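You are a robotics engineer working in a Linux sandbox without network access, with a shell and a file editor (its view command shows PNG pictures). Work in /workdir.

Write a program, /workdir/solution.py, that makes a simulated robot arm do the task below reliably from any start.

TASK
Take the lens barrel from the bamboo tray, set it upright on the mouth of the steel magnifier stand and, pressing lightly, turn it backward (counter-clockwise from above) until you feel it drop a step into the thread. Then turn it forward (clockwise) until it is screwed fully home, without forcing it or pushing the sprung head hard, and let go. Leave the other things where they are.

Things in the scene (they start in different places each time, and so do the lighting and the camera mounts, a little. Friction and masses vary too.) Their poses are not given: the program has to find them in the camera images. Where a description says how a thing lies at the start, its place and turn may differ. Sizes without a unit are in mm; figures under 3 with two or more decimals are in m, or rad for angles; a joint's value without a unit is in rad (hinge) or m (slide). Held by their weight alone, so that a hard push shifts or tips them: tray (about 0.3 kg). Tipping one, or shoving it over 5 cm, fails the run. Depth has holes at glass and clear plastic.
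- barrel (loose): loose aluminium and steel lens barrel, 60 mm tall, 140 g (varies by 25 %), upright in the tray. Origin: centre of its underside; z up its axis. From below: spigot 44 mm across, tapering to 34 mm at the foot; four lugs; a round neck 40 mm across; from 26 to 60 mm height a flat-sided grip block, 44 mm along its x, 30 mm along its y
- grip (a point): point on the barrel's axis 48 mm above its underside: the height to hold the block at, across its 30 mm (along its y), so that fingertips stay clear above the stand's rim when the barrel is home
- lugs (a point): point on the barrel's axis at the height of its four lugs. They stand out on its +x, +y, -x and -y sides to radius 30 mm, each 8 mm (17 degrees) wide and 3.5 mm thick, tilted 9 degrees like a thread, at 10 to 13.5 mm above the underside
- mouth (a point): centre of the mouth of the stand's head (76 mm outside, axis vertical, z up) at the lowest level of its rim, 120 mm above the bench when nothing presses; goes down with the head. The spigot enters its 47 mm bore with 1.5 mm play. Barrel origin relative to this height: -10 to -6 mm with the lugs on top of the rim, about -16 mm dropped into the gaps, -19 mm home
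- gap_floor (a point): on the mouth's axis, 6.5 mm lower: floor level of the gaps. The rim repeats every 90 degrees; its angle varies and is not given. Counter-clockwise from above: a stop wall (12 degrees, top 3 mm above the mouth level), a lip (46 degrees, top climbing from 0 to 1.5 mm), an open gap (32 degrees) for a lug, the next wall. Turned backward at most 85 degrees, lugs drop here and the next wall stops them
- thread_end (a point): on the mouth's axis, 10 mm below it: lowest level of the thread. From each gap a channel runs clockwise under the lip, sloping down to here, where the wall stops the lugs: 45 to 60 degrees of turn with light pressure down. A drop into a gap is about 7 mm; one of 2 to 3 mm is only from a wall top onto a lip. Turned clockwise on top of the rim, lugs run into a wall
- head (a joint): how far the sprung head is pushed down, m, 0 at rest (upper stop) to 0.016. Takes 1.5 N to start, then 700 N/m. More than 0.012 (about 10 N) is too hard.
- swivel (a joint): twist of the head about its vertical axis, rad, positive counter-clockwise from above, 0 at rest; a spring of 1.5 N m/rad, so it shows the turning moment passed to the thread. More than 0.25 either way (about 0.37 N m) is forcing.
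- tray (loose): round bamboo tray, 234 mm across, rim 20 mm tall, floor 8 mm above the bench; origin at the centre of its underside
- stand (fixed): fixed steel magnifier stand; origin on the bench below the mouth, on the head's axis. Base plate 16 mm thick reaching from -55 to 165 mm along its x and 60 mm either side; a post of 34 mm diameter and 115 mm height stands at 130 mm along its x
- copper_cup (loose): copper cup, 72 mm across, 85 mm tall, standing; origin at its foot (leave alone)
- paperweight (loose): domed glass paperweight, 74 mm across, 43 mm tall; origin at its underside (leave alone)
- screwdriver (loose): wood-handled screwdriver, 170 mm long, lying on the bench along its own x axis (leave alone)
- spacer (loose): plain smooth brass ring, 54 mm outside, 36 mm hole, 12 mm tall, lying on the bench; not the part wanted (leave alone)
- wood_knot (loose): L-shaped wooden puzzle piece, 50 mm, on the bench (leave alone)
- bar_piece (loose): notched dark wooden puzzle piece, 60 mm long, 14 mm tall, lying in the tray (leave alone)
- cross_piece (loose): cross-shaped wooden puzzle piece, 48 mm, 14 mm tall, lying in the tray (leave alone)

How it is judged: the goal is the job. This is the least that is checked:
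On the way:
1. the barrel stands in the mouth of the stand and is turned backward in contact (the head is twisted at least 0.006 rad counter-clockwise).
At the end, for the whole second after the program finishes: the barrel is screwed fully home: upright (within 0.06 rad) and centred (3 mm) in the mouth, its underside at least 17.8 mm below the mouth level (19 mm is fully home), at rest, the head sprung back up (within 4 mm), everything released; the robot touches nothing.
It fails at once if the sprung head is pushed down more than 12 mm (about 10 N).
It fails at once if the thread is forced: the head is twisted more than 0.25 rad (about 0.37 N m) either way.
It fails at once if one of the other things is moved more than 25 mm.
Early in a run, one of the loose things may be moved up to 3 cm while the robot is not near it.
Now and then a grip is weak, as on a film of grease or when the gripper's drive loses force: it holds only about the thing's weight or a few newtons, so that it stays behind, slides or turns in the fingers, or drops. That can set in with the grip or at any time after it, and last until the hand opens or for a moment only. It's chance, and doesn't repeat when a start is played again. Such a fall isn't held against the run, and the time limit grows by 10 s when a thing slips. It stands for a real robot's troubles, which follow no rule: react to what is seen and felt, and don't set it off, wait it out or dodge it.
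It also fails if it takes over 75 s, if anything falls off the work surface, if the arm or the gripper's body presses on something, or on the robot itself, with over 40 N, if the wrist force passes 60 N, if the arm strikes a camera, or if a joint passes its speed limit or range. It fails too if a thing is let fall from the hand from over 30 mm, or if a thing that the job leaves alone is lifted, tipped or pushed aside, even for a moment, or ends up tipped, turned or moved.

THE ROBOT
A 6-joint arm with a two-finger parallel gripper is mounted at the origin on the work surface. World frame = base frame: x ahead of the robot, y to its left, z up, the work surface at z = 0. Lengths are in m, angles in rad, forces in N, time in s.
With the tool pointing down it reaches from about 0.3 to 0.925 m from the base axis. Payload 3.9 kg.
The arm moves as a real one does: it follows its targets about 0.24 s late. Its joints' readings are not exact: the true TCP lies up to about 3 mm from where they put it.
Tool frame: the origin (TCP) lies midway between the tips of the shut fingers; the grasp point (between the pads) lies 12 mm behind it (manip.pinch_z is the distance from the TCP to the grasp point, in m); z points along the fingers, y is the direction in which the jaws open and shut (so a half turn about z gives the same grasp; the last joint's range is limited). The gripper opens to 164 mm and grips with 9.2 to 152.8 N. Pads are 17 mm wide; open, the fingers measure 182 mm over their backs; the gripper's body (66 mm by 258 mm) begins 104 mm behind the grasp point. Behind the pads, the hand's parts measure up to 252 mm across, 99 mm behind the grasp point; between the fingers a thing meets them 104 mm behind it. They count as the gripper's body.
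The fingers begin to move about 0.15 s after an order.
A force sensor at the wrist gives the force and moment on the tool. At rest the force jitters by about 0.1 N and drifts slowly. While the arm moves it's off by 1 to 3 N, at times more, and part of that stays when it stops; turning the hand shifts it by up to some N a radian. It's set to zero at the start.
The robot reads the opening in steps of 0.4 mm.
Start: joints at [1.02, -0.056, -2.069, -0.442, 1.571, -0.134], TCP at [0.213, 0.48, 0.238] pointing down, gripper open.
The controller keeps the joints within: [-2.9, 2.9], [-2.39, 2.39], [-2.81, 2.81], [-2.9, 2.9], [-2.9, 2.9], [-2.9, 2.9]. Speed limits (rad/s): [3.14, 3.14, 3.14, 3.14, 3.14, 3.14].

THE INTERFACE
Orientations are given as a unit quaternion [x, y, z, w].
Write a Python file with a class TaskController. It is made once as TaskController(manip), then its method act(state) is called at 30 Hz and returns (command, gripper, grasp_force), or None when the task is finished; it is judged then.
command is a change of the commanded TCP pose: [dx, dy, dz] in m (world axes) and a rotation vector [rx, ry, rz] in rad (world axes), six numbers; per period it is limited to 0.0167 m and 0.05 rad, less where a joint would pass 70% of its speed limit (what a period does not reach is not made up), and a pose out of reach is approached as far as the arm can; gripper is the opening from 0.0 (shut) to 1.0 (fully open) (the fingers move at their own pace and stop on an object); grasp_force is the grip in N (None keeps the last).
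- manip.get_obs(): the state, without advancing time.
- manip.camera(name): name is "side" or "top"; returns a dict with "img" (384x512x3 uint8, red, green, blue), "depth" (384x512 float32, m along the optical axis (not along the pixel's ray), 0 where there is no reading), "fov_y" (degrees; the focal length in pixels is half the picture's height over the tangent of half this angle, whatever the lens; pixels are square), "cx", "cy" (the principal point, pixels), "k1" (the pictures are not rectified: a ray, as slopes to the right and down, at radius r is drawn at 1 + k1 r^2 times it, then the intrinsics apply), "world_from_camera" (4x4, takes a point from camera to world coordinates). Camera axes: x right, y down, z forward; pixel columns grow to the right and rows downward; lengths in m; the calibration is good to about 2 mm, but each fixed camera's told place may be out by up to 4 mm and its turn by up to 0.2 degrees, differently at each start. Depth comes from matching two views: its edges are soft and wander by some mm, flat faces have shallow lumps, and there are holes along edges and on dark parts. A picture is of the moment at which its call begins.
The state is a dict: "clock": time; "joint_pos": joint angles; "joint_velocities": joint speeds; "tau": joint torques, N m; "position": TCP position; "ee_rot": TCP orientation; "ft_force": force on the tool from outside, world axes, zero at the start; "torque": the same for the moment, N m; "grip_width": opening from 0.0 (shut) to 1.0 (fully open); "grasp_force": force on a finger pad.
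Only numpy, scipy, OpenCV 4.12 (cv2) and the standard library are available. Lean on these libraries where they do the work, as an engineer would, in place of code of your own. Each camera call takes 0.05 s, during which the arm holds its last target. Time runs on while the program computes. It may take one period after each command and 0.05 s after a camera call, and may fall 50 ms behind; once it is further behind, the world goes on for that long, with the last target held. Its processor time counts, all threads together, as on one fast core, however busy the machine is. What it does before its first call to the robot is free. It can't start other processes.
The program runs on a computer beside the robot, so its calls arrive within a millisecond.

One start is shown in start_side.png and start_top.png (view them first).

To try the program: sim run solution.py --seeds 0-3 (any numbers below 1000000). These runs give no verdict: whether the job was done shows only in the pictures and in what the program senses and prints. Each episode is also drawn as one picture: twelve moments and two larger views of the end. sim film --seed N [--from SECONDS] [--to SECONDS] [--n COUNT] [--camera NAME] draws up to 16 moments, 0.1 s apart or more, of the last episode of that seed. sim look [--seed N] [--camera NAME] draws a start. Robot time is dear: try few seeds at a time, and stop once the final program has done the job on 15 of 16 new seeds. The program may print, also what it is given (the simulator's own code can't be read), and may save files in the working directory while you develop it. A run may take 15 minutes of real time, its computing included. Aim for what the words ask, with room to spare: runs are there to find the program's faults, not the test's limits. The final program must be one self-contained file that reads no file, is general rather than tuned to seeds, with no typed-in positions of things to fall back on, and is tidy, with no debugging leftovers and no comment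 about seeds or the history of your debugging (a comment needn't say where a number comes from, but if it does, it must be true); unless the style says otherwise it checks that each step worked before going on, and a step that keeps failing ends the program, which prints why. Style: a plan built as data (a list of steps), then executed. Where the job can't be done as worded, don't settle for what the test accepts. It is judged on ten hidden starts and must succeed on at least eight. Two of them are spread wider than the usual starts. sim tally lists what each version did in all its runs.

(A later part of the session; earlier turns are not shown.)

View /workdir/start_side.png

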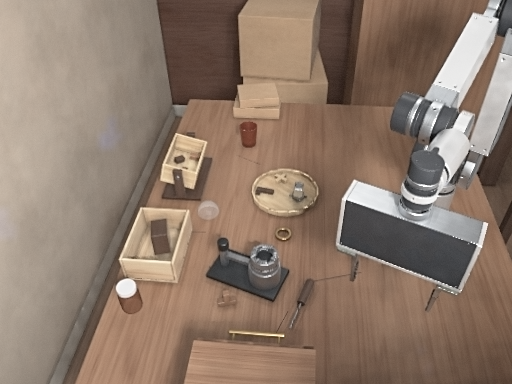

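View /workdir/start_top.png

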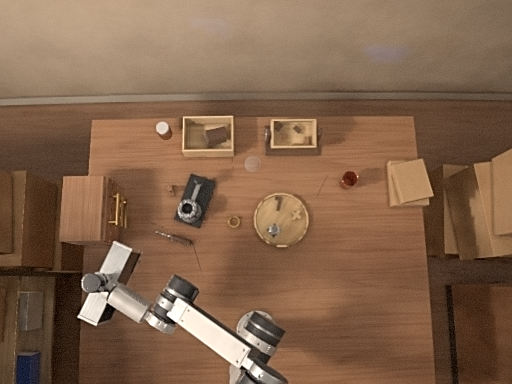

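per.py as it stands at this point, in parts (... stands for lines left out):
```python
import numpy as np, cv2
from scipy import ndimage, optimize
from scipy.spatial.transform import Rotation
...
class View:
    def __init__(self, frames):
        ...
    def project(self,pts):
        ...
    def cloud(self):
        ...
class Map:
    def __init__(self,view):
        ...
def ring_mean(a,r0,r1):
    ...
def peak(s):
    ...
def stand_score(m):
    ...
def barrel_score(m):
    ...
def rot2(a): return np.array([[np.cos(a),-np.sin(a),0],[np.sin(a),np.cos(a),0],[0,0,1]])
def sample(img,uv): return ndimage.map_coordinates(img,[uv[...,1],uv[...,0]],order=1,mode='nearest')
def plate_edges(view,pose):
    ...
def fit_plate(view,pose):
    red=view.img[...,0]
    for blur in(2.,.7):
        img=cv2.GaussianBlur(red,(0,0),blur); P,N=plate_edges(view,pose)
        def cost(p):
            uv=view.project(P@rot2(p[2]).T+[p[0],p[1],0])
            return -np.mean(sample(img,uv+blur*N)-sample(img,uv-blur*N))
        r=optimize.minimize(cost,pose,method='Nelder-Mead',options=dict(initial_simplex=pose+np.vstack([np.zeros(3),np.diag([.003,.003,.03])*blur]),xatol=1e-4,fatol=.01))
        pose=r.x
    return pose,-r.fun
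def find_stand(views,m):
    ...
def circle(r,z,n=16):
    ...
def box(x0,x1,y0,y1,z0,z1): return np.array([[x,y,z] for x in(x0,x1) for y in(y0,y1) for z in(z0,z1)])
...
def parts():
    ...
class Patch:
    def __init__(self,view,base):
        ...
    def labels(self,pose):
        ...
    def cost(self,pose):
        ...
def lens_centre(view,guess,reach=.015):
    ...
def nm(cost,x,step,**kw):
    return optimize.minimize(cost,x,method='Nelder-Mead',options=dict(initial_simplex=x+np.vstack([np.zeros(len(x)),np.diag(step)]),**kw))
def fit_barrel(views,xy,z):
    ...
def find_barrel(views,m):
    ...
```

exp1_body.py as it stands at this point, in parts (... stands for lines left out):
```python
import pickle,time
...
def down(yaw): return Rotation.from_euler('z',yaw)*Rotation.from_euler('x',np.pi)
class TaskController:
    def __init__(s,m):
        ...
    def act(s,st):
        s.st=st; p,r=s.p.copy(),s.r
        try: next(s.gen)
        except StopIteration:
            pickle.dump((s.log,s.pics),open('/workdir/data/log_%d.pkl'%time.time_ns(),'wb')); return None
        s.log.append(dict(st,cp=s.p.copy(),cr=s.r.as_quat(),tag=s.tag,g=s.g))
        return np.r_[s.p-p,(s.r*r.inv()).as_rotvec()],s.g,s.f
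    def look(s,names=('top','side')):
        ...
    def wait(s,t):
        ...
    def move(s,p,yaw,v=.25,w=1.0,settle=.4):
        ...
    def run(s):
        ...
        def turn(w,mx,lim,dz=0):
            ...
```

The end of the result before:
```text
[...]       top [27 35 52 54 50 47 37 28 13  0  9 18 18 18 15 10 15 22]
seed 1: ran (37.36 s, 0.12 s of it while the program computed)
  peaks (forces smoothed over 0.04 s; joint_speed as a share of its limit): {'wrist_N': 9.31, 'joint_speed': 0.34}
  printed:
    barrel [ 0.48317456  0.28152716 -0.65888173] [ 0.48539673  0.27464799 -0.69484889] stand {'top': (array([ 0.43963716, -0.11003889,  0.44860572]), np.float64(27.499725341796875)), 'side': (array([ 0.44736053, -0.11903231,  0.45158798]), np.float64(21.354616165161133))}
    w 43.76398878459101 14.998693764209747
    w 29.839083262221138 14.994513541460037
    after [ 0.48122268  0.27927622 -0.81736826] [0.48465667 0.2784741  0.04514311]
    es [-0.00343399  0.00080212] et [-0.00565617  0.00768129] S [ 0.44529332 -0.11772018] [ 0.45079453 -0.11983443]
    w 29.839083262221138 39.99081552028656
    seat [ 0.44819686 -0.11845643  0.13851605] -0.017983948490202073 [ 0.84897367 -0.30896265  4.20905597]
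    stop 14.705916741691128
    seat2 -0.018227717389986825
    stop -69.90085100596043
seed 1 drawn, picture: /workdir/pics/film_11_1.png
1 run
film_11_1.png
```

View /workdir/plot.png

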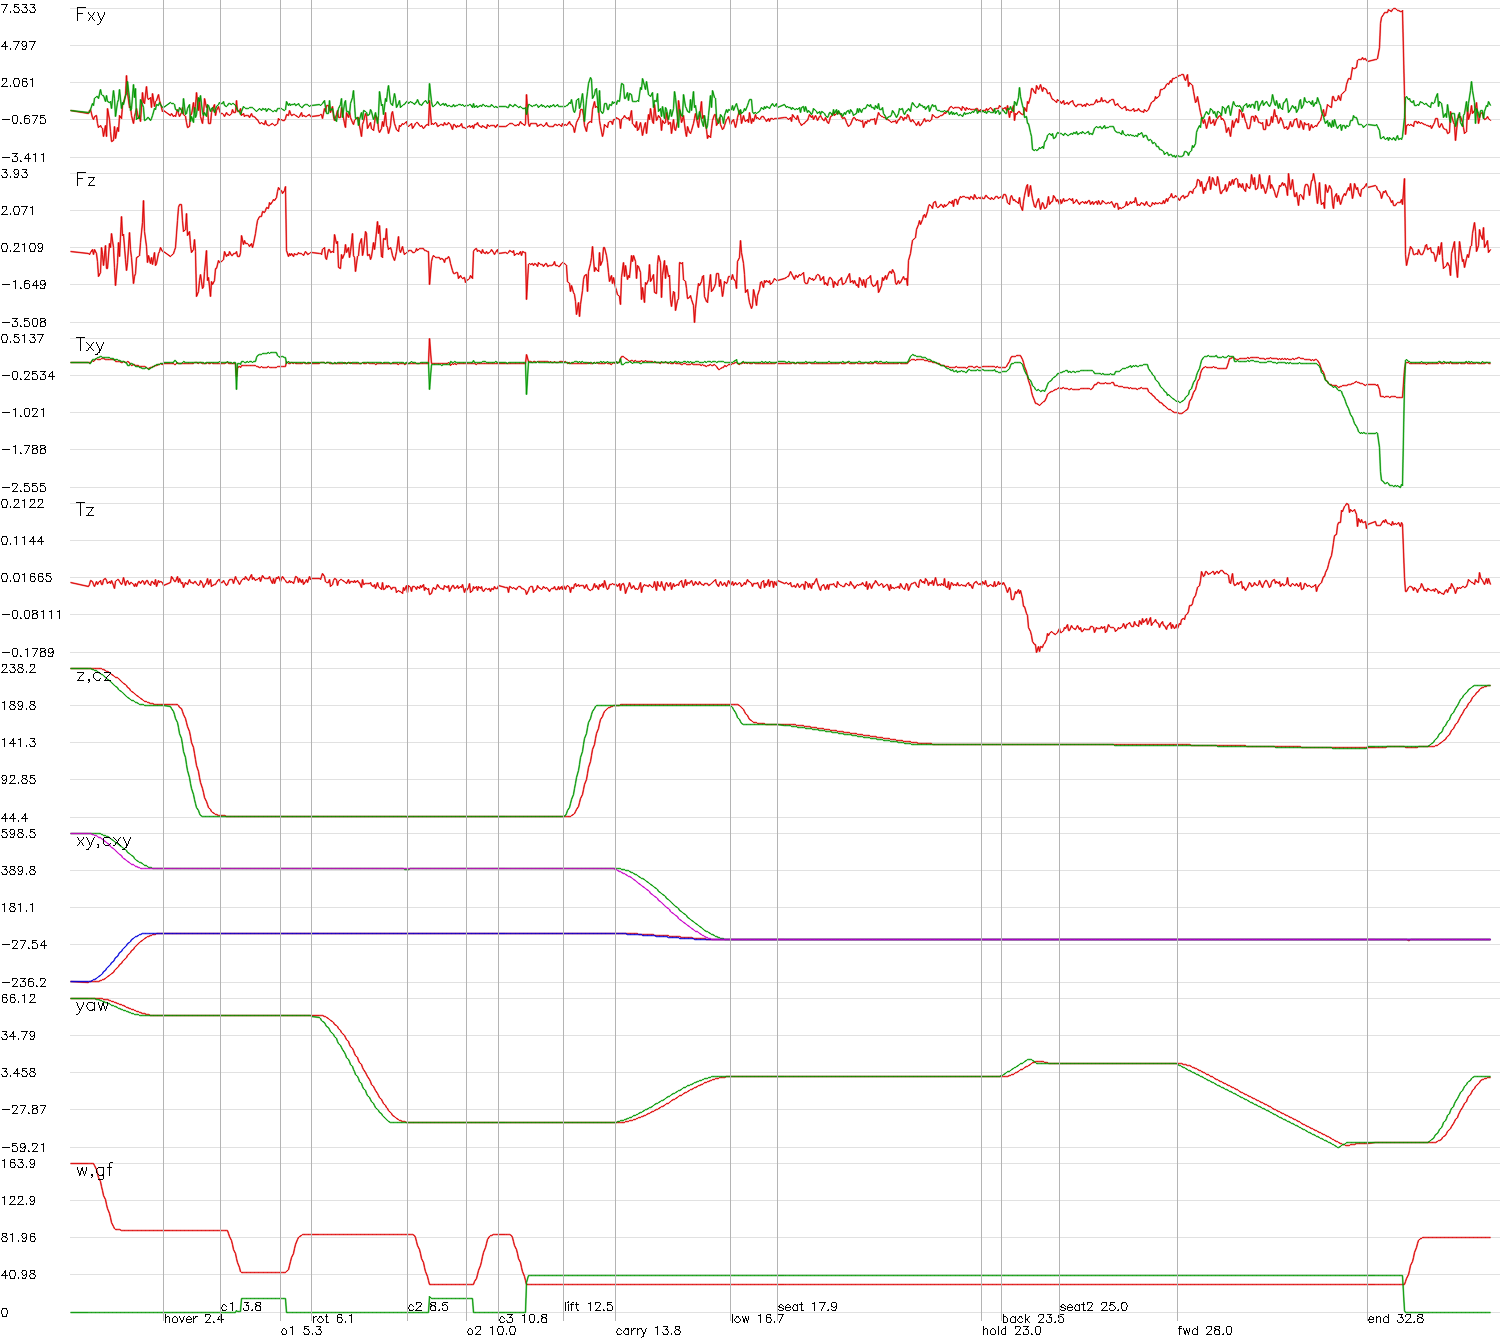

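```bash
cd /workdir; python3 plot.py -1 17.5 35
```

View /workdir/plot.png

View /workdir/pics/film_11_1.png

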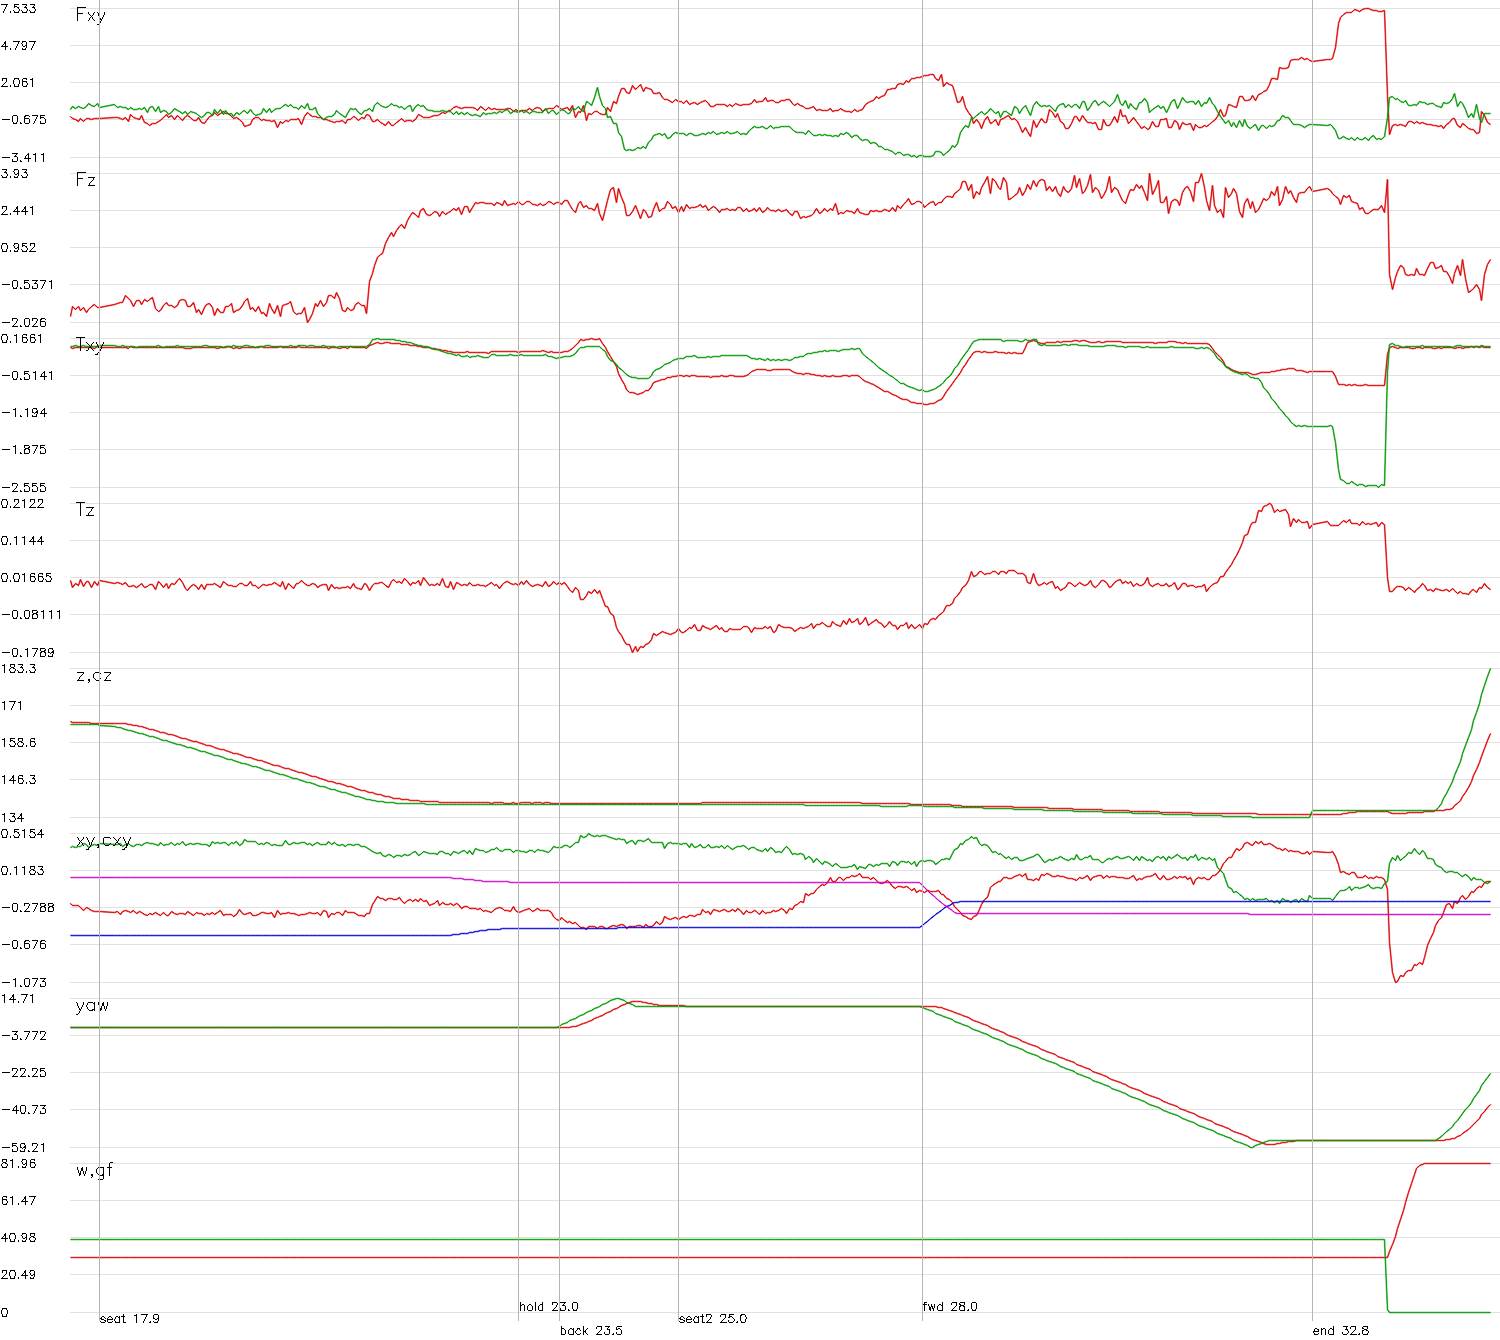

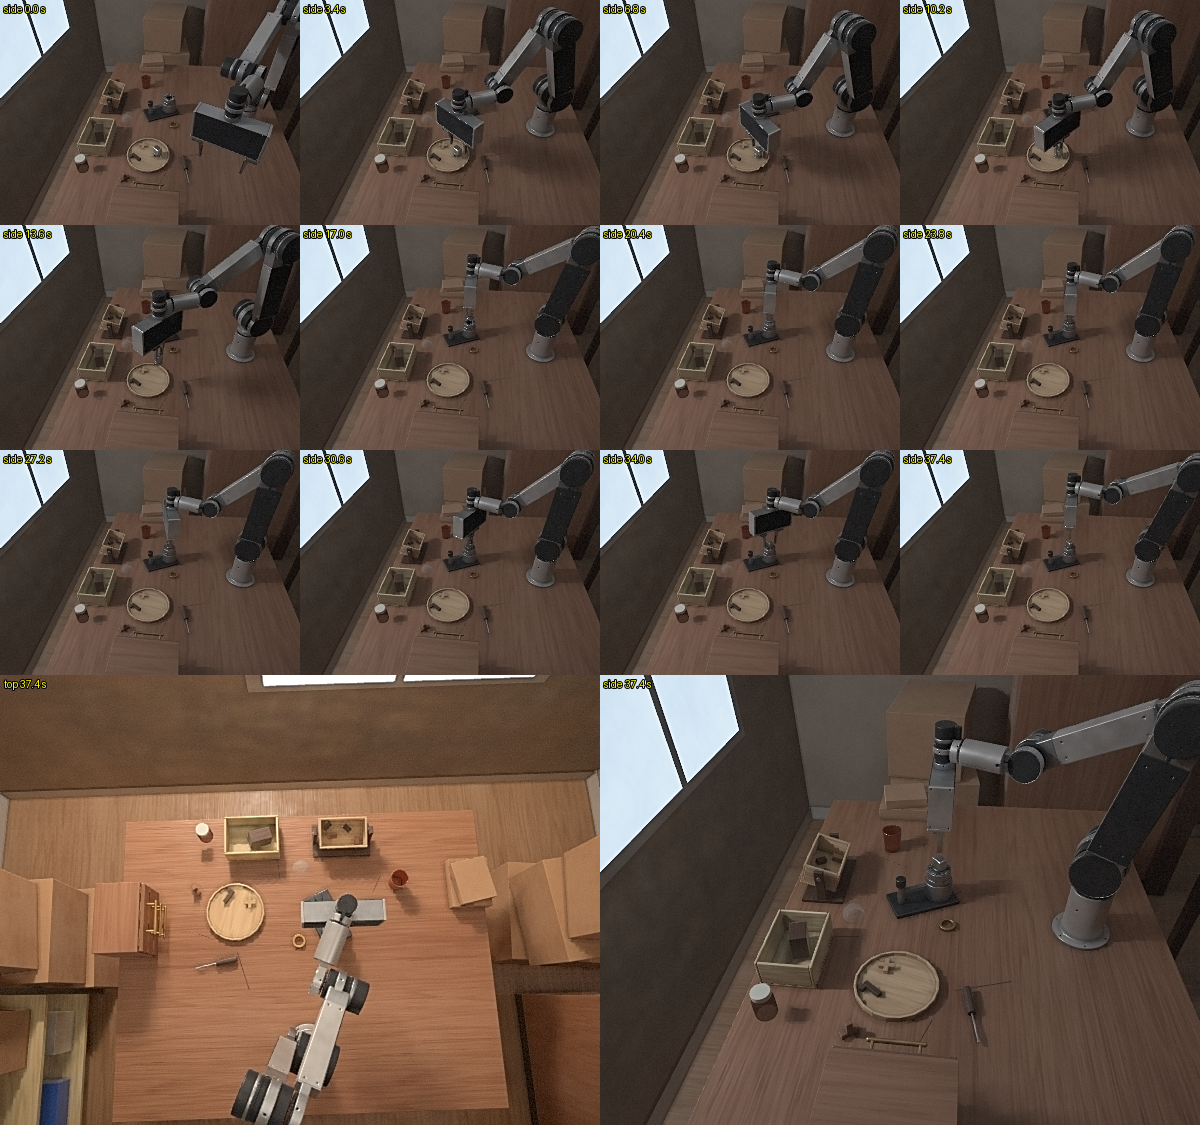

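```bash
cd /workdir; cat > solution.py <<'E'
"""Take the lens barrel from the tray and screw it into the magnifier stand.

The cameras find the parts; the wrist sensor guides the seating and both turns.
PLAN, at the end of the file, lists the steps and where to resume when one fails.
Units are m, rad, N and s.
"""
from collections import Counter, deque, namedtuple

import cv2
import numpy as np
from scipy import ndimage, optimize
from scipy.spatial.transform import Rotation

cv2.setNumThreads(1)

# The parts.
TRAY_FLOOR = 0.008
BARREL_HEIGHT = 0.060
GRIP_HEIGHT = 0.048
BLOCK_LENGTH, BLOCK_WIDTH = 0.044, 0.030
LENS_RADIUS = 0.011
MOUTH_Z = 0.120
RIM_LEVEL, GAP_LEVEL, HOME_LEVEL = -0.009, -0.016, -0.019  # underside against the mouth
HEAD_PRELOAD, HEAD_RATE = 1.5, 700.0
SWIVEL_RATE = 1.5
PLATE = np.array([[-0.055, -0.06], [0.165, -0.06], [0.165, 0.06], [-0.055, 0.06]])
PLATE_TOP = 0.016
POST_X = 0.130

# The robot.
DT = 1 / 30
MAX_OPENING = 0.164
WRIST_RANGE = 2.7
SENSOR_TO_BARREL = 0.32

# How the job is done.
TRAVEL_Z = 0.21
CLEAR_OPENING = 0.085
LIGHT_GRIP, FIRM_GRIP = 15.0, 40.0
PRESS = 4.0
STOP_MOMENT = 0.12
MIN_DROP = 0.0045
SEARCH_RADIUS = 0.007


class StepFailed(Exception):
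    """A step did not do what it should."""


class Slipped(StepFailed):
    """The barrel is still between the fingers, but they no longer hold it fast."""


class Lost(StepFailed):
    """The barrel is out of the hand."""


# ---------------------------------------------------------------- geometry

def rot_z(angle):
    c, s = np.cos(angle), np.sin(angle)
    return np.array([[c, -s, 0], [s, c, 0], [0, 0, 1]])


def wrap(angle, period=2 * np.pi):
    return (angle + period / 2) % period - period / 2


def azimuth(point):
    return np.arctan2(point[1], point[0])


def circle(radius, z, count=16):
    a = np.linspace(0, 2 * np.pi, count, endpoint=False)
    return np.c_[radius * np.cos(a), radius * np.sin(a), np.full(count, z)]


def box(xs, ys, zs):
    return np.array([[x, y, z] for x in xs for y in ys for z in zs])


def minimise(cost, start, steps, **options):
    simplex = start + np.vstack([np.zeros(len(start)), np.diag(steps)])
    return optimize.minimize(cost, start, method="Nelder-Mead",
                             options=dict(initial_simplex=simplex, **options))


# -------------------------------------------------------------- perception

def sample(image, pixels):
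    return ndimage.map_coordinates(image, [pixels[..., 1], pixels[..., 0]], order=1, mode="nearest")


def warmth(colour):
    """Near 0 for metal, about 0.3 for wood, in light or in shade."""
    return (colour[..., 0] - colour[..., 2]) / (colour[..., 0] + colour[..., 2] + 1)


class View:
    """The average of a few frames of one camera."""

    def __init__(self, frames):
        first = frames[0]
        self.image = np.mean([f["img"] for f in frames], axis=0, dtype=np.float32)
        depths = np.stack([f["depth"] for f in frames])
        seen = (depths > 0).sum(0)
        self.depth = np.where(2 * seen >= len(frames), depths.sum(0) / np.maximum(seen, 1), 0)
        self.focal = self.depth.shape[0] / 2 / np.tan(np.radians(first["fov_y"]) / 2)
        self.centre = np.array([first["cx"], first["cy"]])
        self.k1 = first["k1"]
        pose = np.asarray(first["world_from_camera"])
        self.axes, self.origin = pose[:3, :3], pose[:3, 3]

    def project(self, points):
        local = (points - self.origin) @ self.axes
        slope = local[..., :2] / local[..., 2:]
        return self.centre + self.focal * slope * (1 + self.k1 * (slope ** 2).sum(-1, keepdims=True))

    def cloud(self):
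        """World points and their colours."""
        v, u = np.nonzero(self.depth)
        slope = drawn = (np.c_[u, v] - self.centre) / self.focal
        for _ in range(3):
            slope = drawn / (1 + self.k1 * (slope ** 2).sum(1, keepdims=True))
        local = np.c_[slope, np.ones(len(slope))] * self.depth[v, u][:, None]
        return local @ self.axes.T + self.origin, self.image[v, u]


class BenchMap:
    """Height and greyness of what lies in front of the robot, on a grid."""

    CELL, CORNER, SHAPE = 0.005, np.array([0.2, -0.6]), (150, 240)

    def __init__(self, view):
        points, colours = view.cloud()
        cells = np.round((points[:, :2] - self.CORNER) / self.CELL).astype(int)
        inside = np.flatnonzero(((cells >= 0) & (cells < self.SHAPE)).all(1))
        rising = inside[np.argsort(points[inside, 2])]
        height, warm = np.full(self.SHAPE, np.nan), np.zeros(self.SHAPE)
        height[tuple(cells[rising].T)] = points[rising, 2]
        warm[tuple(cells[rising].T)] = warmth(colours[rising])
        gap, nearest = ndimage.distance_transform_edt(np.isnan(height), return_indices=True)
        self.height = np.where(gap < 1.5, height[tuple(nearest)], 0)
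        self.grey = warm[tuple(nearest)] < 0.6 * np.median(warm[gap == 0])

    def share(self, mask, inner, outer):
        """For every cell, the share of a ring around it that lies in the mask."""
        n = int(outer / self.CELL) + 1
        radius = np.hypot(*np.mgrid[-n:n + 1, -n:n + 1]) * self.CELL
        ring = ((radius >= inner) & (radius <= outer)).astype(np.float32)
        return cv2.filter2D(mask.astype(np.float32), -1, ring / ring.sum())

    def peaks(self, score, least, count):
        """The best separate maxima of a score, as (xy, value)."""
        score, found = score.copy(), []
        while len(found) < count and score.max() >= least:
            i, j = np.unravel_index(score.argmax(), score.shape)
            found.append((self.CORNER + self.CELL * np.array([i, j]), score[i, j]))
            score[max(i - 10, 0):i + 11, max(j - 10, 0):j + 11] = 0
        return found


def plate_outline(view, pose):
    """Visible outline points of the base plate (stand frame) and their outward image normals."""
    turn, origin = rot_z(pose[2]), np.r_[pose[:2], 0]
    eye = (view.origin - origin) @ turn
    points, tangents = [], []
    for a, b in zip(PLATE, np.roll(PLATE, -1, axis=0)):
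        length = np.linalg.norm(b - a)
        along = (b - a) / length
        z = 0 if (eye[:2] - a) @ [along[1], -along[0]] > 0 else PLATE_TOP
        for s in np.arange(0.008, length - 0.007, 0.004):
            point = np.r_[a + along * s, z]
            x, y, _ = (point + (eye - point) / (eye[2] - z) * np.linspace(0, 0.13, 14)[:, None]).T
            if np.hypot(x, y).min() > 0.052 and np.hypot(x - POST_X, y).min() > 0.026:
                points.append(point)
                tangents.append(np.r_[along, 0])
    points = np.array(points)
    ahead = points + 0.002 * np.array(tangents)
    step = view.project(ahead @ turn.T + origin) - view.project(points @ turn.T + origin)
    step /= np.linalg.norm(step, axis=1, keepdims=True)
    return points, np.c_[-step[:, 1], step[:, 0]]


def fit_plate(view, pose):
    """Refine (x, y, yaw) of the stand on the edge of its dark plate; also give the edge's contrast."""
    for blur in (2.0, 0.7):
        red = cv2.GaussianBlur(view.image[..., 0], (0, 0), blur)
        points, normals = plate_outline(view, pose)

        def cost(p):
            pixels = view.project(points @ rot_z(p[2]).T + [p[0], p[1], 0])
            return np.mean(sample(red, pixels - blur * normals) - sample(red, pixels + blur * normals))

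        best = minimise(cost, pose, blur * np.array([0.003, 0.003, 0.03]), xatol=1e-4, fatol=0.01)
        pose = best.x
    return pose, -best.fun


def find_stand(views, bench):
    """The xy of the mouth according to each camera."""
    top = views["top"]
    score = (bench.share(abs(bench.height - MOUTH_Z) < 0.025, 0, 0.034)
             * bench.share(bench.height < 0.05, 0.06, 0.09)
             * np.minimum(1, 3 * bench.share(bench.grey, 0, 0.055)))
    yaws = np.arange(0, 2 * np.pi, 0.03)
    tail = box(np.arange(0.06, 0.16, 0.01), np.linspace(-0.05, 0.05, 11), [PLATE_TOP])
    tails = np.stack([tail @ rot_z(yaw).T for yaw in yaws])
    warm, fits = warmth(top.image), []
    for xy, _ in bench.peaks(score, 0.15, 3):
        tail_warmth = sample(warm, top.project(tails + np.r_[xy, 0])).mean(1)
        yaw = yaws[ndimage.uniform_filter1d(tail_warmth, 7, mode="wrap").argmin()]
        if tail_warmth.min() < 0.5 * np.median(tail_warmth):
            fits.append(fit_plate(top, np.r_[xy, yaw]))
    if not fits:
        raise StepFailed("the stand is not to be seen")
    from_top, _ = max(fits, key=lambda fit: fit[1])
    from_side, _ = fit_plate(views["side"], from_top)
    if np.linalg.norm(from_top[:2] - from_side[:2]) > 0.025:
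        raise StepFailed("the cameras disagree about the stand")
    return {"top": from_top[:2], "side": from_side[:2]}


def barrel_facets():
    """The barrel as convex facets (region, outward normal or None, corners), in painting order."""
    a, b, bevel, low, top = 0.0215, 0.0145, 0.003, 0.027, BARREL_HEIGHT
    xs, ys, zs = (bevel - a, a - bevel), (bevel - b, b - bevel), (low, top - bevel)
    lug = box((0.02, 0.03), (-0.004, 0.004), (0.01, 0.0135))
    facets = [(1, None, lug @ rot_z(k * np.pi / 2).T) for k in range(4)]
    facets += [(2, None, np.r_[circle(0.017, 0), circle(0.022, 0.008), circle(0.022, 0.014)]),
               (2, None, np.r_[circle(0.02, 0.014), circle(0.02, 0.026)]),
               (3, None, np.r_[box((-a, a), ys, (low, top - 0.002)), box(xs, (-b, b), (low, top - 0.002))])]
    for s in (-1, 1):
        facets += [(4, (s, 0, 0), box([s * a], ys, zs)),
                   (5, (0, s, 0), box(xs, [s * b], zs)),
                   (6, (0, s, 0), np.r_[box(xs, [s * b], [top - bevel]), box(xs, [s * (b - bevel)], [top])])]
    return facets + [(7, (0, 0, 1), box(xs, ys, [top])), (8, (0, 0, 1), circle(LENS_RADIUS, top))]


class BarrelPatch:
    """A piece of a picture, to be explained by the barrel drawn in evenly coloured regions."""

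    FACETS = barrel_facets()
    CORNERS = np.vstack([corners for _, _, corners in FACETS])
    CUTS = np.cumsum([len(corners) for _, _, corners in FACETS])[:-1]
    REGIONS, FINE = 9, 4

    def __init__(self, view, bounds):
        self.view = view
        outline = view.project(bounds)
        self.corner = np.floor(outline.min(0)).astype(int)
        width, height = np.ceil(outline.max(0)).astype(int) - self.corner + 1
        mask = np.zeros((height, width), np.uint8)
        cv2.fillConvexPoly(mask, cv2.convexHull(np.round(outline - self.corner).astype(np.int32)), 1)
        self.mask = mask > 0
        v, u = np.nonzero(mask)
        colours = view.image[v + self.corner[1], u + self.corner[0]]
        colours = np.minimum(colours, 1.15 * np.median(colours, axis=0).max()) / np.median(colours)
        self.observed = np.c_[colours.mean(1), 2 * (colours[:, 0] - colours[:, 2])]
        self.backdrop = np.c_[np.ones(len(u)), u / width - 0.5, v / height - 0.5]
        rows, columns = np.indices((height * self.FINE, width * self.FINE)) // self.FINE
        self.first_bin = (rows * width + columns) * self.REGIONS

    def draw(self, origin, axes):
        eye = (self.view.origin - origin) @ axes
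        pixels = self.view.project(self.CORNERS @ axes.T + origin) - self.corner
        fine = np.round(((pixels + 0.5) * self.FINE - 0.5) * 16).astype(np.int32)
        regions = np.zeros(self.first_bin.shape, np.uint8)
        for (region, normal, _), corners in zip(self.FACETS, np.split(fine, self.CUTS)):
            if normal is None or eye @ normal > 0:
                cv2.fillConvexPoly(regions, cv2.convexHull(corners), region, shift=4)
        return regions

    def misfit(self, origin, axes):
        bins = (self.first_bin + self.draw(origin, axes)).ravel()
        cover = np.bincount(bins, minlength=self.mask.size * self.REGIONS) / self.FINE ** 2
        cover = cv2.GaussianBlur(cover.reshape(*self.mask.shape, -1), (3, 3), 0.5)[self.mask]
        basis = np.c_[cover[:, 1:], cover[:, :1] * self.backdrop]
        shades = np.linalg.solve(basis.T @ basis + 1e-3 * np.eye(basis.shape[1]), basis.T @ self.observed)
        error = ((self.observed - basis @ shades) ** 2).sum(1)
        return len(error) * np.log(np.mean(np.sqrt(error + 0.05 ** 2) - 0.04))


def find_lens(view, guess, reach=0.015):
    """Centre of the dark grey lens at the height of the guess, and its shade against its surround."""
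    shade = cv2.GaussianBlur(2 * view.image[..., 0] - view.image[..., 2], (0, 0), 0.6)
    span = np.arange(-reach, reach, 0.001)
    centres = (box(span, span, [0]) + guess)[:, None]
    disc = sample(shade, view.project(centres + np.r_[circle(0.004, 0, 4), circle(0.009, 0, 8)])).mean(1)
    surround = np.median(sample(shade, view.project(centres + circle(0.016, 0, 12))), axis=1)
    best = np.argmin(disc - 0.5 * surround)
    return centres[best, 0], disc[best] / surround[best]


def fit_upright(views, xy, floor):
    """(x, y, yaw) of the barrel standing at height `floor`, according to each camera."""
    bounds = np.r_[circle(0.04, 0), circle(0.036, 0.064)]
    starts, patches = {}, {}
    for name, view in views.items():
        starts[name] = np.r_[find_lens(view, np.r_[xy, floor + BARREL_HEIGHT])[0][:2], floor]
        patches[name] = BarrelPatch(view, bounds + starts[name])
    yaw = min(np.radians(np.arange(-90, 90, 10)),
              key=lambda a: sum(patches[name].misfit(starts[name], rot_z(a)) for name in views))
    return {name: minimise(lambda p: patch.misfit(np.r_[p[:2], floor], rot_z(p[2])),
                           np.r_[starts[name][:2], yaw], [0.0015, 0.0015, 0.12], maxfev=60).x
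            for name, patch in patches.items()}


def find_upright(views, bench):
    """Rough xy of a small grey tower with a dark lens on top, or None."""
    score = (bench.share((bench.height > 0.04) & (bench.height < 0.09), 0, 0.016)
             * bench.share(bench.height < 0.035, 0.04, 0.06)
             * np.minimum(1, 1.5 * bench.share(bench.grey, 0, 0.016)))
    rated = []
    for xy, value in bench.peaks(score, 0.25, 4):
        _, shade = find_lens(views["top"], np.r_[xy, TRAY_FLOOR + BARREL_HEIGHT])
        if shade < 0.88:
            rated.append((shade - 0.3 * value, xy))
    return min(rated, key=lambda r: r[0])[1] if rated else None


def still_there(before, after, point):
    """Whether what `before` shows around a point is at the same place in `after`."""
    u, v = np.round(before.project(point)).astype(int)
    template = before.image[v - 10:v + 11, u - 8:u + 9]
    match = cv2.matchTemplate(after.image[v - 25:v + 26, u - 23:u + 24], template, cv2.TM_CCOEFF_NORMED)
    _, likeness, _, place = cv2.minMaxLoc(match)
    return likeness > 0.5 and np.hypot(*(np.array(place) - 15)) < 1.5


# ------------------------------------------------------------------- robot

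class Arm:
    """Keeps the commanded pose and offers motions as generators that yield once a period."""

    def __init__(self, manip):
        self.manip = manip
        self.state = manip.get_obs()
        self.position = np.array(self.state["position"])
        self.yaw = self.true_yaw
        self.tilt = 0.0
        self.sent = self.position.copy(), Rotation.from_quat(self.state["ee_rot"])
        self.opening, self.grip_force = MAX_OPENING, LIGHT_GRIP
        self.held_width = None
        self.last_sound_yaw = self.yaw
        self.wrenches = deque([np.zeros(6)], maxlen=10)
        self.zero = np.zeros(6)

    def observe(self, state):
        self.state = state
        self.wrenches.append(np.r_[state["ft_force"], state["torque"]])

    def command(self):
        """The change since the last command; the hand points down, then tilts about the jaws' axis."""
        rotation = Rotation.from_euler("ZYX", [self.yaw, self.tilt, np.pi])
        change = np.r_[self.position - self.sent[0], (rotation * self.sent[1].inv()).as_rotvec()]
        self.sent = self.position.copy(), rotation
        return change, self.opening / MAX_OPENING, self.grip_force

    def look(self, camera):
        return View([self.manip.camera(camera) for _ in range(3)])

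    @property
    def true_yaw(self):
        """Measured heading of the hand's x axis; the jaws shut across it."""
        jaws = Rotation.from_quat(self.state["ee_rot"]).apply([0, 1, 0])
        heading, near = azimuth(jaws) + np.pi / 2, self.state["joint_pos"][0] - self.state["joint_pos"][5]
        return near + wrap(heading - near)

    @property
    def width(self):
        return self.state["grip_width"] * MAX_OPENING

    def wrench(self, samples=3):
        return np.mean(list(self.wrenches)[-samples:], axis=0) - self.zero

    def tare(self):
        self.zero = np.mean(self.wrenches, axis=0)

    def side_force(self):
        """Sideways force on the barrel, read from the moment, which is far less noisy."""
        moment = self.wrench()[3:]
        return np.array([-moment[1], moment[0]]) / SENSOR_TO_BARREL

    def nearest_yaw(self, yaw, xy, period=np.pi):
        """The equivalent of a yaw that needs least turning and that the wrist can reach at xy."""
        options = yaw + period * np.arange(-4, 5)
        options = options[abs(options - azimuth(xy)) < WRIST_RANGE]
        return options[np.argmin(abs(options - self.yaw))]

    def tick(self):
        """Let one period pass, watching the grip."""
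        yield
        if self.held_width is None:
            return
        change = self.width - self.held_width
        if change < -0.005:
            self.held_width = None
            raise Lost("the barrel left the fingers")
        if change < 0.0007:
            self.last_sound_yaw = self.true_yaw

    def check_grip(self):
        if self.width > self.held_width + 0.002:
            raise Slipped("the barrel turns in the fingers")
        if self.state["grasp_force"] < 0.3 * self.grip_force:
            raise Slipped("the grip has lost its force")

    def wait(self, seconds):
        for _ in range(round(seconds / DT)):
            yield from self.tick()

    def move(self, xy=None, z=None, yaw=None, tilt=None, speed=0.3, settle=0.4, max_push=None):
        """Go smoothly to a pose, swinging round the base; what is not given stays."""
        start = np.r_[np.hypot(*self.position[:2]), azimuth(self.position), self.position[2], self.yaw, self.tilt]
        goal = start.copy()
        if xy is not None:
            goal[:2] = np.hypot(*xy), azimuth(xy)
        for index, value in enumerate((z, yaw, tilt), start=2):
            if value is not None:
                goal[index] = value
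        span = goal - start
        length = np.linalg.norm([span[0], span[1] * max(start[0], goal[0]), span[2]])
        seconds = max(length / speed, np.linalg.norm(span[3:]) / 1.4) * np.pi / 2
        periods = int(max(seconds, 0.3, 3 * np.sqrt(length)) / DT) + 1
        baseline = self.wrench(10)[2]
        for done in np.arange(1, periods + 1) / periods:
            radius, swing, height, self.yaw, self.tilt = start + span * (1 - np.cos(np.pi * done)) / 2
            self.position = np.array([radius * np.cos(swing), radius * np.sin(swing), height])
            yield from self.tick()
            if max_push and abs(self.wrench()[2] - baseline) > max_push:
                yield from self.halt()
                raise StepFailed("something is in the way")
        yield from self.wait(settle)

    def halt(self):
        """Take the target back to where the lagging hand is."""
        here = np.array(self.state["position"])
        while np.linalg.norm(here - self.position) > 1e-6:
            self.position = self.position + np.clip(here - self.position, -0.008, 0.008)
            yield

    def close(self, force):
        """Shut the fingers and return the width at which they come to rest."""
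        self.opening, self.grip_force = 0.0, force
        yield from self.wait(0.3)
        widths = deque(maxlen=6)
        for _ in range(60):
            widths.append(self.width)
            if len(widths) == widths.maxlen and np.ptp(widths) < 0.0005:
                break
            yield from self.tick()
        return self.width

    def open(self, opening=CLEAR_OPENING):
        self.held_width, self.opening, self.grip_force = None, opening, FIRM_GRIP
        for _ in range(60):
            yield from self.tick()
            if self.width > opening - 0.004:
                return
        raise StepFailed("the fingers do not open")


# --------------------------------------------------------------------- job

class Job:
    """The steps of the task, and what they have learnt so far."""

    def __init__(self, manip):
        self.arm = Arm(manip)
        self.reach = GRIP_HEIGHT - manip.pinch_z  # from the barrel's underside up to the TCP
        self.lookout = self.arm.position.copy(), self.arm.yaw
        self.views = None
        self.stand = None        # xy of the mouth by camera
        self.barrel = None       # x, y, yaw
        self.floor = TRAY_FLOOR
        self.mouth = None        # xy of the mouth as the arm reckons
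        self.level = RIM_LEVEL   # where the barrel rests in the mouth
        self.wall_yaw = None

    # Finding and picking up.

    def survey(self):
        arm = self.arm
        place, yaw = self.lookout
        if np.linalg.norm(arm.position - place) > 0.01:
            yield from arm.open()
            yield from arm.move(z=max(arm.position[2], TRAVEL_Z), settle=0)
            yield from arm.move(place[:2], place[2], yaw, 0, speed=0.45, settle=0.2)
        self.views = {name: arm.look(name) for name in ("top", "side")}
        bench = BenchMap(self.views["top"])
        if self.stand is None:
            self.stand = find_stand(self.views, bench)
        xy = find_upright(self.views, bench)
        if xy is None:
            raise StepFailed("the barrel is not to be seen")
        self.barrel = np.mean(list(fit_upright(self.views, xy, self.floor).values()), axis=0)

    def approach(self):
        arm, xy = self.arm, self.barrel[:2]
        arm.opening = CLEAR_OPENING + 0.015
        yield from arm.move(xy, TRAVEL_Z, arm.nearest_yaw(self.barrel[2] + np.pi / 2, xy), speed=0.45, settle=0.1)
        if not still_there(self.views["side"], arm.look("side"), np.r_[xy, self.floor + 0.035]):
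            raise StepFailed("the barrel has been moved")
        yield from arm.move(z=self.floor + self.reach, speed=0.2, max_push=12)

    def centre(self):
        """Pinch the block lengthwise, so that the barrel's axis ends up on the axis the hand turns about."""
        arm = self.arm
        width = yield from arm.close(LIGHT_GRIP)
        yield from arm.open()
        if abs(width - BLOCK_WIDTH) < 0.002:
            yield from self.quarter_turn()
            width = yield from arm.close(LIGHT_GRIP)
            yield from arm.open()
        if abs(width - BLOCK_LENGTH) > 0.004:
            raise StepFailed(f"the fingers met {width * 1000:.0f} mm, not the block's length")

    def quarter_turn(self):
        arm = self.arm
        yield from arm.move(yaw=arm.yaw + np.copysign(np.pi / 2, azimuth(arm.position) - arm.yaw), settle=0.3)

    def grasp(self):
        yield from self.quarter_turn()
        yield from self.take_hold()

    def take_hold(self):
        width = yield from self.arm.close(FIRM_GRIP)
        if abs(width - BLOCK_WIDTH) > 0.003:
            raise Lost(f"the fingers met {width * 1000:.0f} mm, not the block's width")
        self.arm.held_width = BLOCK_WIDTH

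    def carry(self):
        """Bring the barrel over the mouth, turned so that the side camera sees it between the fingers."""
        arm = self.arm
        self.mouth = (self.stand["top"] + self.stand["side"]) / 2
        facing = azimuth(self.views["side"].origin[:2] - self.mouth)
        yield from arm.move(z=TRAVEL_Z, speed=0.2, settle=0)
        yield from arm.move(self.mouth, yaw=arm.nearest_yaw(facing, self.mouth), settle=0.5)

    def aim(self):
        """See barrel and stand with the same camera, which cancels its error and the arm's."""
        arm = self.arm
        view, here = arm.look("side"), arm.state["position"]
        underside = here[2] - self.reach
        lens, _ = find_lens(view, np.r_[here[:2], underside + BARREL_HEIGHT])
        patch = BarrelPatch(view, np.r_[circle(0.034, 0), circle(0.03, 0.062)] + np.r_[lens[:2], underside])
        seen = minimise(lambda p: patch.misfit(np.r_[p, underside], rot_z(arm.true_yaw)),
                        lens[:2], [0.002, 0.002], maxfev=50).x
        correction = here[:2] + self.stand["side"] - seen - self.mouth
        print("aim", np.round(1e3 * np.r_[self.mouth, correction, seen - lens[:2]], 1))  #DEV
        if np.linalg.norm(correction) < 0.012:
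            self.mouth = self.mouth + correction
        yield from arm.move(self.mouth, MOUTH_Z + 0.01 + self.reach, azimuth(self.mouth) - 0.5, speed=0.1)
        yield from arm.wait(0.3)
        arm.tare()

    # Working by feel.

    def underside(self):
        """Height of the barrel's underside against the mouth, allowing for the head's give."""
        give = max(self.arm.wrench(6)[2] - HEAD_PRELOAD, 0) / HEAD_RATE
        return self.arm.state["position"][2] - self.reach + give - MOUTH_Z

    def comply(self, press=PRESS, centring=False):
        """For one period, keep a light pressure down and give way sideways."""
        arm = self.arm
        side = arm.side_force()
        slack, gain = (0.4, 0.0012) if centring else (1.0, 0.0004)
        load = np.linalg.norm(side) + 1e-9
        across = side / load * np.clip((load - slack) * gain, 0, 0.003)
        rise = np.clip((arm.wrench()[2] - press) * 0.002, -0.008, 0.015)
        arm.position = arm.position + np.r_[across, rise] * DT
        yield from arm.tick()
        arm.check_grip()
        if arm.position[2] < MOUTH_Z + 0.006:
            raise Slipped("the barrel slides up between the fingers")

    def press(self, force=PRESS):
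        """Press until the load is steady and the barrel has stopped sinking."""
        arm, steady = self.arm, 0
        for _ in range(round(8 / DT)):
            yield from self.comply(force, centring=True)
            calm = abs(arm.wrench(6)[2] - force) < 0.6 and np.linalg.norm(arm.side_force()) < 1.0
            steady = steady + 1 if calm else 0
            if steady >= 9:
                return
        if abs(arm.wrench(6)[2] - force) > 1.5:
            raise Slipped("the pressure does not settle")

    def turn(self, rate, limit):
        """Turn under light pressure up to a stop and relax; return the stop's yaw, or None."""
        arm, sense = self.arm, np.sign(rate)
        goal = arm.yaw + sense * limit
        while sense * (goal - arm.yaw) > 0 and abs(arm.yaw + rate * DT - azimuth(arm.position)) < WRIST_RANGE:
            arm.yaw += rate * DT
            yield from self.comply()
            moment = arm.wrench(2)[5]
            if -sense * moment > STOP_MOMENT:
                stop = arm.true_yaw + moment / SWIVEL_RATE
                while abs(stop - arm.yaw) > 1e-6:
                    arm.yaw += np.clip(stop - arm.yaw, -0.03, 0.03)
                    yield from self.comply()
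                for _ in range(10):
                    yield from self.comply()
                return stop
        return None

    def seat(self):
        yield from self.press()
        self.level = RIM_LEVEL
        print("seat", np.round(1e3 * np.r_[self.underside(), self.arm.position[:2] - self.mouth], 1))  #DEV

    def find_thread(self):
        """Turn backward until the lugs have dropped into the gaps and meet the walls."""
        arm = self.arm
        for _ in range(2):
            start = self.underside()
            self.wall_yaw = yield from self.turn(0.42, np.radians(110))
            if self.wall_yaw is None:
                raise StepFailed("no drop and no wall: the barrel is not in the mouth")
            self.level = GAP_LEVEL
            yield from self.press()
            print("wall", np.round([np.degrees(self.wall_yaw - azimuth(self.mouth) + .5), 1e3 * start, 1e3 * self.underside()], 1))  #DEV
            if start - self.underside() > MIN_DROP:
                return
            # The lugs began in the gaps: set them on the lips, so that the drop can be felt.
            yield from arm.move(yaw=arm.yaw - 0.1, settle=0)
            yield from arm.move(z=arm.position[2] + 0.016, settle=0.2, max_push=12)
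            yield from arm.move(yaw=arm.yaw - 0.5, settle=0.2)
            yield from self.seat()
        raise StepFailed("the barrel meets a wall without dropping")

    def screw_home(self):
        start = self.underside()
        stop = yield from self.turn(-0.33, np.radians(80))
        if stop is None:
            raise Slipped("the thread has no end")
        turned, sunk = np.degrees(self.wall_yaw - stop), start - self.underside()
        print("home", np.round([turned, 1e3 * sunk, 1e3 * self.underside()], 1), np.round(1e3 * (self.arm.position[:2] - self.mouth), 1))  #DEV
        if turned < 52 or sunk < 0.001:
            raise StepFailed(f"stopped after {turned:.0f} degrees and {sunk * 1000:.1f} mm, short of home")
        self.level = HOME_LEVEL

    def let_go(self):
        arm = self.arm
        yield from arm.move(z=arm.position[2] + 0.0025, settle=0.3)
        yield from arm.open()
        yield from arm.move(z=TRAVEL_Z + 0.04, speed=0.2)

    def inspect(self):
        expected = np.r_[self.stand["side"], MOUTH_Z + HOME_LEVEL + BARREL_HEIGHT]
        lens, shade = find_lens(self.arm.look("side"), expected)
        print("inspect", np.round(1e3 * (lens - expected), 1), shade)  #DEV
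        if np.linalg.norm(lens - expected) > 0.008:
            raise StepFailed("the lens is not seen at its home position")
        yield

    # Remedies.

    def regrip(self):
        """Leave the barrel standing in the mouth and take a fresh hold of it."""
        arm = self.arm
        yaw = arm.last_sound_yaw
        yield from arm.move(yaw=yaw, settle=0)
        yield from arm.open(0.06)
        yield from arm.move(z=MOUTH_Z + self.level + self.reach)
        yield from arm.wait(0.2)
        yield from self.take_hold()

    def search(self):
        """Feel for the bore on a ring around the place where the barrel came down on the rim."""
        arm, rim = self.arm, self.underside()
        for offset in circle(SEARCH_RADIUS, 0, 6)[[0, 3, 1, 4, 2, 5], :2]:
            yield from arm.move(z=MOUTH_Z + rim + 0.004 + self.reach, settle=0)
            yield from arm.move(self.mouth + offset, yaw=azimuth(self.mouth) - 0.5, settle=0.1)
            yield from self.press()
            if self.underside() < rim - 0.004:
                return
        raise StepFailed("the bore cannot be found")


# A step: its name, its action, the next step if it works (None ends the job),
# and the step to resume at for each kind of failure (none given ends the program).
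Step = namedtuple("Step", "name action then on_failure")
MAX_FAILURES = 3
IN_MOUTH = {Lost: "survey", Slipped: "regrip"}

PLAN = [
    Step("survey", Job.survey, "approach", {StepFailed: "survey"}),
    Step("approach", Job.approach, "centre", {StepFailed: "survey"}),
    Step("centre", Job.centre, "grasp", {StepFailed: "survey"}),
    Step("grasp", Job.grasp, "carry", {Lost: "survey"}),
    Step("carry", Job.carry, "aim", {Lost: "survey"}),
    Step("aim", Job.aim, "seat", {Lost: "survey"}),
    Step("seat", Job.seat, "find thread", IN_MOUTH),
    Step("find thread", Job.find_thread, "screw home", {**IN_MOUTH, StepFailed: "search"}),
    Step("screw home", Job.screw_home, "let go", {**IN_MOUTH, StepFailed: "find thread"}),
    Step("let go", Job.let_go, "inspect", {StepFailed: "let go"}),
    Step("inspect", Job.inspect, None, {}),
    # Reached only after a failure.
    Step("regrip", Job.regrip, "seat", {Lost: "survey"}),
    Step("search", Job.search, "find thread", IN_MOUTH),
]


def execute(plan, job):
    steps, failures = {step.name: step for step in plan}, Counter()
    step = plan[0]
    while step is not None:
        job.step = step.name  #DEV
        try:
            yield from step.action(job)
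            step = steps.get(step.then)
        except StepFailed as failure:
            failures[step.name] += 1
            resume = step.on_failure.get(type(failure))
            print(f"{job.arm.state['clock']:.1f} s: '{step.name}' failed: {failure}")
            if resume is None or failures[step.name] > MAX_FAILURES:
                print("giving up")
                return
            step = steps[resume]
    print("the barrel is screwed home")


class TaskController:
    def __init__(self, manip):
        self.job = Job(manip)
        self.run = execute(PLAN, self.job)

    def act(self, state):
        self.job.arm.observe(state)
        try:
            next(self.run)
        except StopIteration:
            return None
        return self.job.arm.command()
E
cat > devtail.py <<'E'

import pickle, time
_TC=TaskController
class _M:
    def __init__(s,m): s.m=m; s.pinch_z=m.pinch_z; s.pics=[]; s.c=None
    def get_obs(s): return s.m.get_obs()
    def camera(s,n):
        f=s.m.camera(n); s.pics.append((s.c.job.step,s.c.job.arm.state,n,f)); return f
class TaskController(_TC):
    def __init__(s,m):
        s.mm=_M(m); s.mm.c=s; super().__init__(s.mm); s.log=[]; s.name='/workdir/data/log_%d.pkl'%time.time_ns(); print(s.name[-13:]); s.last=0
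    def act(s,st):
        r=super().act(st); a=s.job.arm
        s.log.append(dict(st,cp=a.position.copy(),cr=a.sent[1].as_quat(),tag=s.job.step,zero=a.zero))
        if r is None or st['clock']>s.last+70:
            s.last=st['clock']-66; pickle.dump((s.log,s.mm.pics),open(s.name,'wb'))
        if r is None:
            W=np.array([np.r_[l['ft_force'],l['torque']]-l['zero'] for l in s.log if l['tag'] in('seat','find thread','screw home','search','regrip')]).reshape(-1,6)
            if len(W): print('max Fz %.1f Tz %.2f %.2f lat %.1f'%(np.convolve(W[:,2],np.ones(3)/3).max(),W[:,5].min(),W[:,5].max(),np.hypot(W[:,3],W[:,4]).max()/.32))
        return r
E
cat solution.py devtail.py > dev.py; sim run dev.py --seeds 0,2,3 || sim run dev.py --seeds 2-4
```

```text
seed 0: ran (32.65 s, 0.13 s of it while the program computed)
  peaks (forces smoothed over 0.04 s; joint_speed as a share of its limit): {'wrist_N': 4.22, 'joint_speed': 0.43}
  printed:
    668617097.pkl
    aim [ 4.832e+02  2.600e+02 -1.100e+00 -5.800e+00 -1.000e-01  6.000e-01]
    seat [-8.6  2.4  3.5]
    wall [ 42.4  -8.6 -15.8]
    home [ 56.9   2.8 -18.6] [2.1 4.7]
    inspect [0. 3. 0.] 0.66248125
    the barrel is screwed home
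    max Fz 5.5 Tz -0.17 0.17 lat 4.4
seed 2: ran (49.65 s, 0.13 s of it while the program computed)
  peaks (forces smoothed over 0.04 s; joint_speed as a share of its limit): {'wrist_N': 4.51, 'joint_speed': 0.49}
  printed:
    668957177.pkl
    aim [514.8 268.3  -1.5  -9.6   7.1   6.2]
    seat [2.9 0.  0. ]
    22.9 s: 'find thread' failed: no drop and no wall: the barrel is not in the mouth
    wall [ 34.9  -8.9 -16.2]
    home [ 56.6   3.3 -19.6] [-3.5  7.2]
    inspect [-2.  2.  0.] 0.67005867
    the barrel is screwed home
    max Fz 5.1 Tz -0.19 0.16 lat 4.2
seed 3: ran (31.45 s, 0.13 s of it while the program computed)
  peaks (forces smoothed over 0.04 s; joint_speed as a share of its limit): {'wrist_N': 4.52, 'joint_speed': 0.43}
  printed:
    668622377.pkl
    aim [ 481.2 -202.7   -0.6    2.5   -8.8   -4.3]
    seat [-6.2  1.4  3. ]
    wall [ 86.1  -6.2 -14.9]
    home [ 56.7   3.4 -18.4] [1.4 3.7]
    inspect [-3. -1.  0.] 0.8495131
    the barrel is screwed home
    max Fz 5.0 Tz -0.17 0.16 lat 4.8
seed 0 drawn, picture: /workdir/pics/film_14_0.png
seed 2 drawn, picture: /workdir/pics/film_14_2.png
seed 3 drawn, picture: /workdir/pics/film_14_3.png
3 run
```

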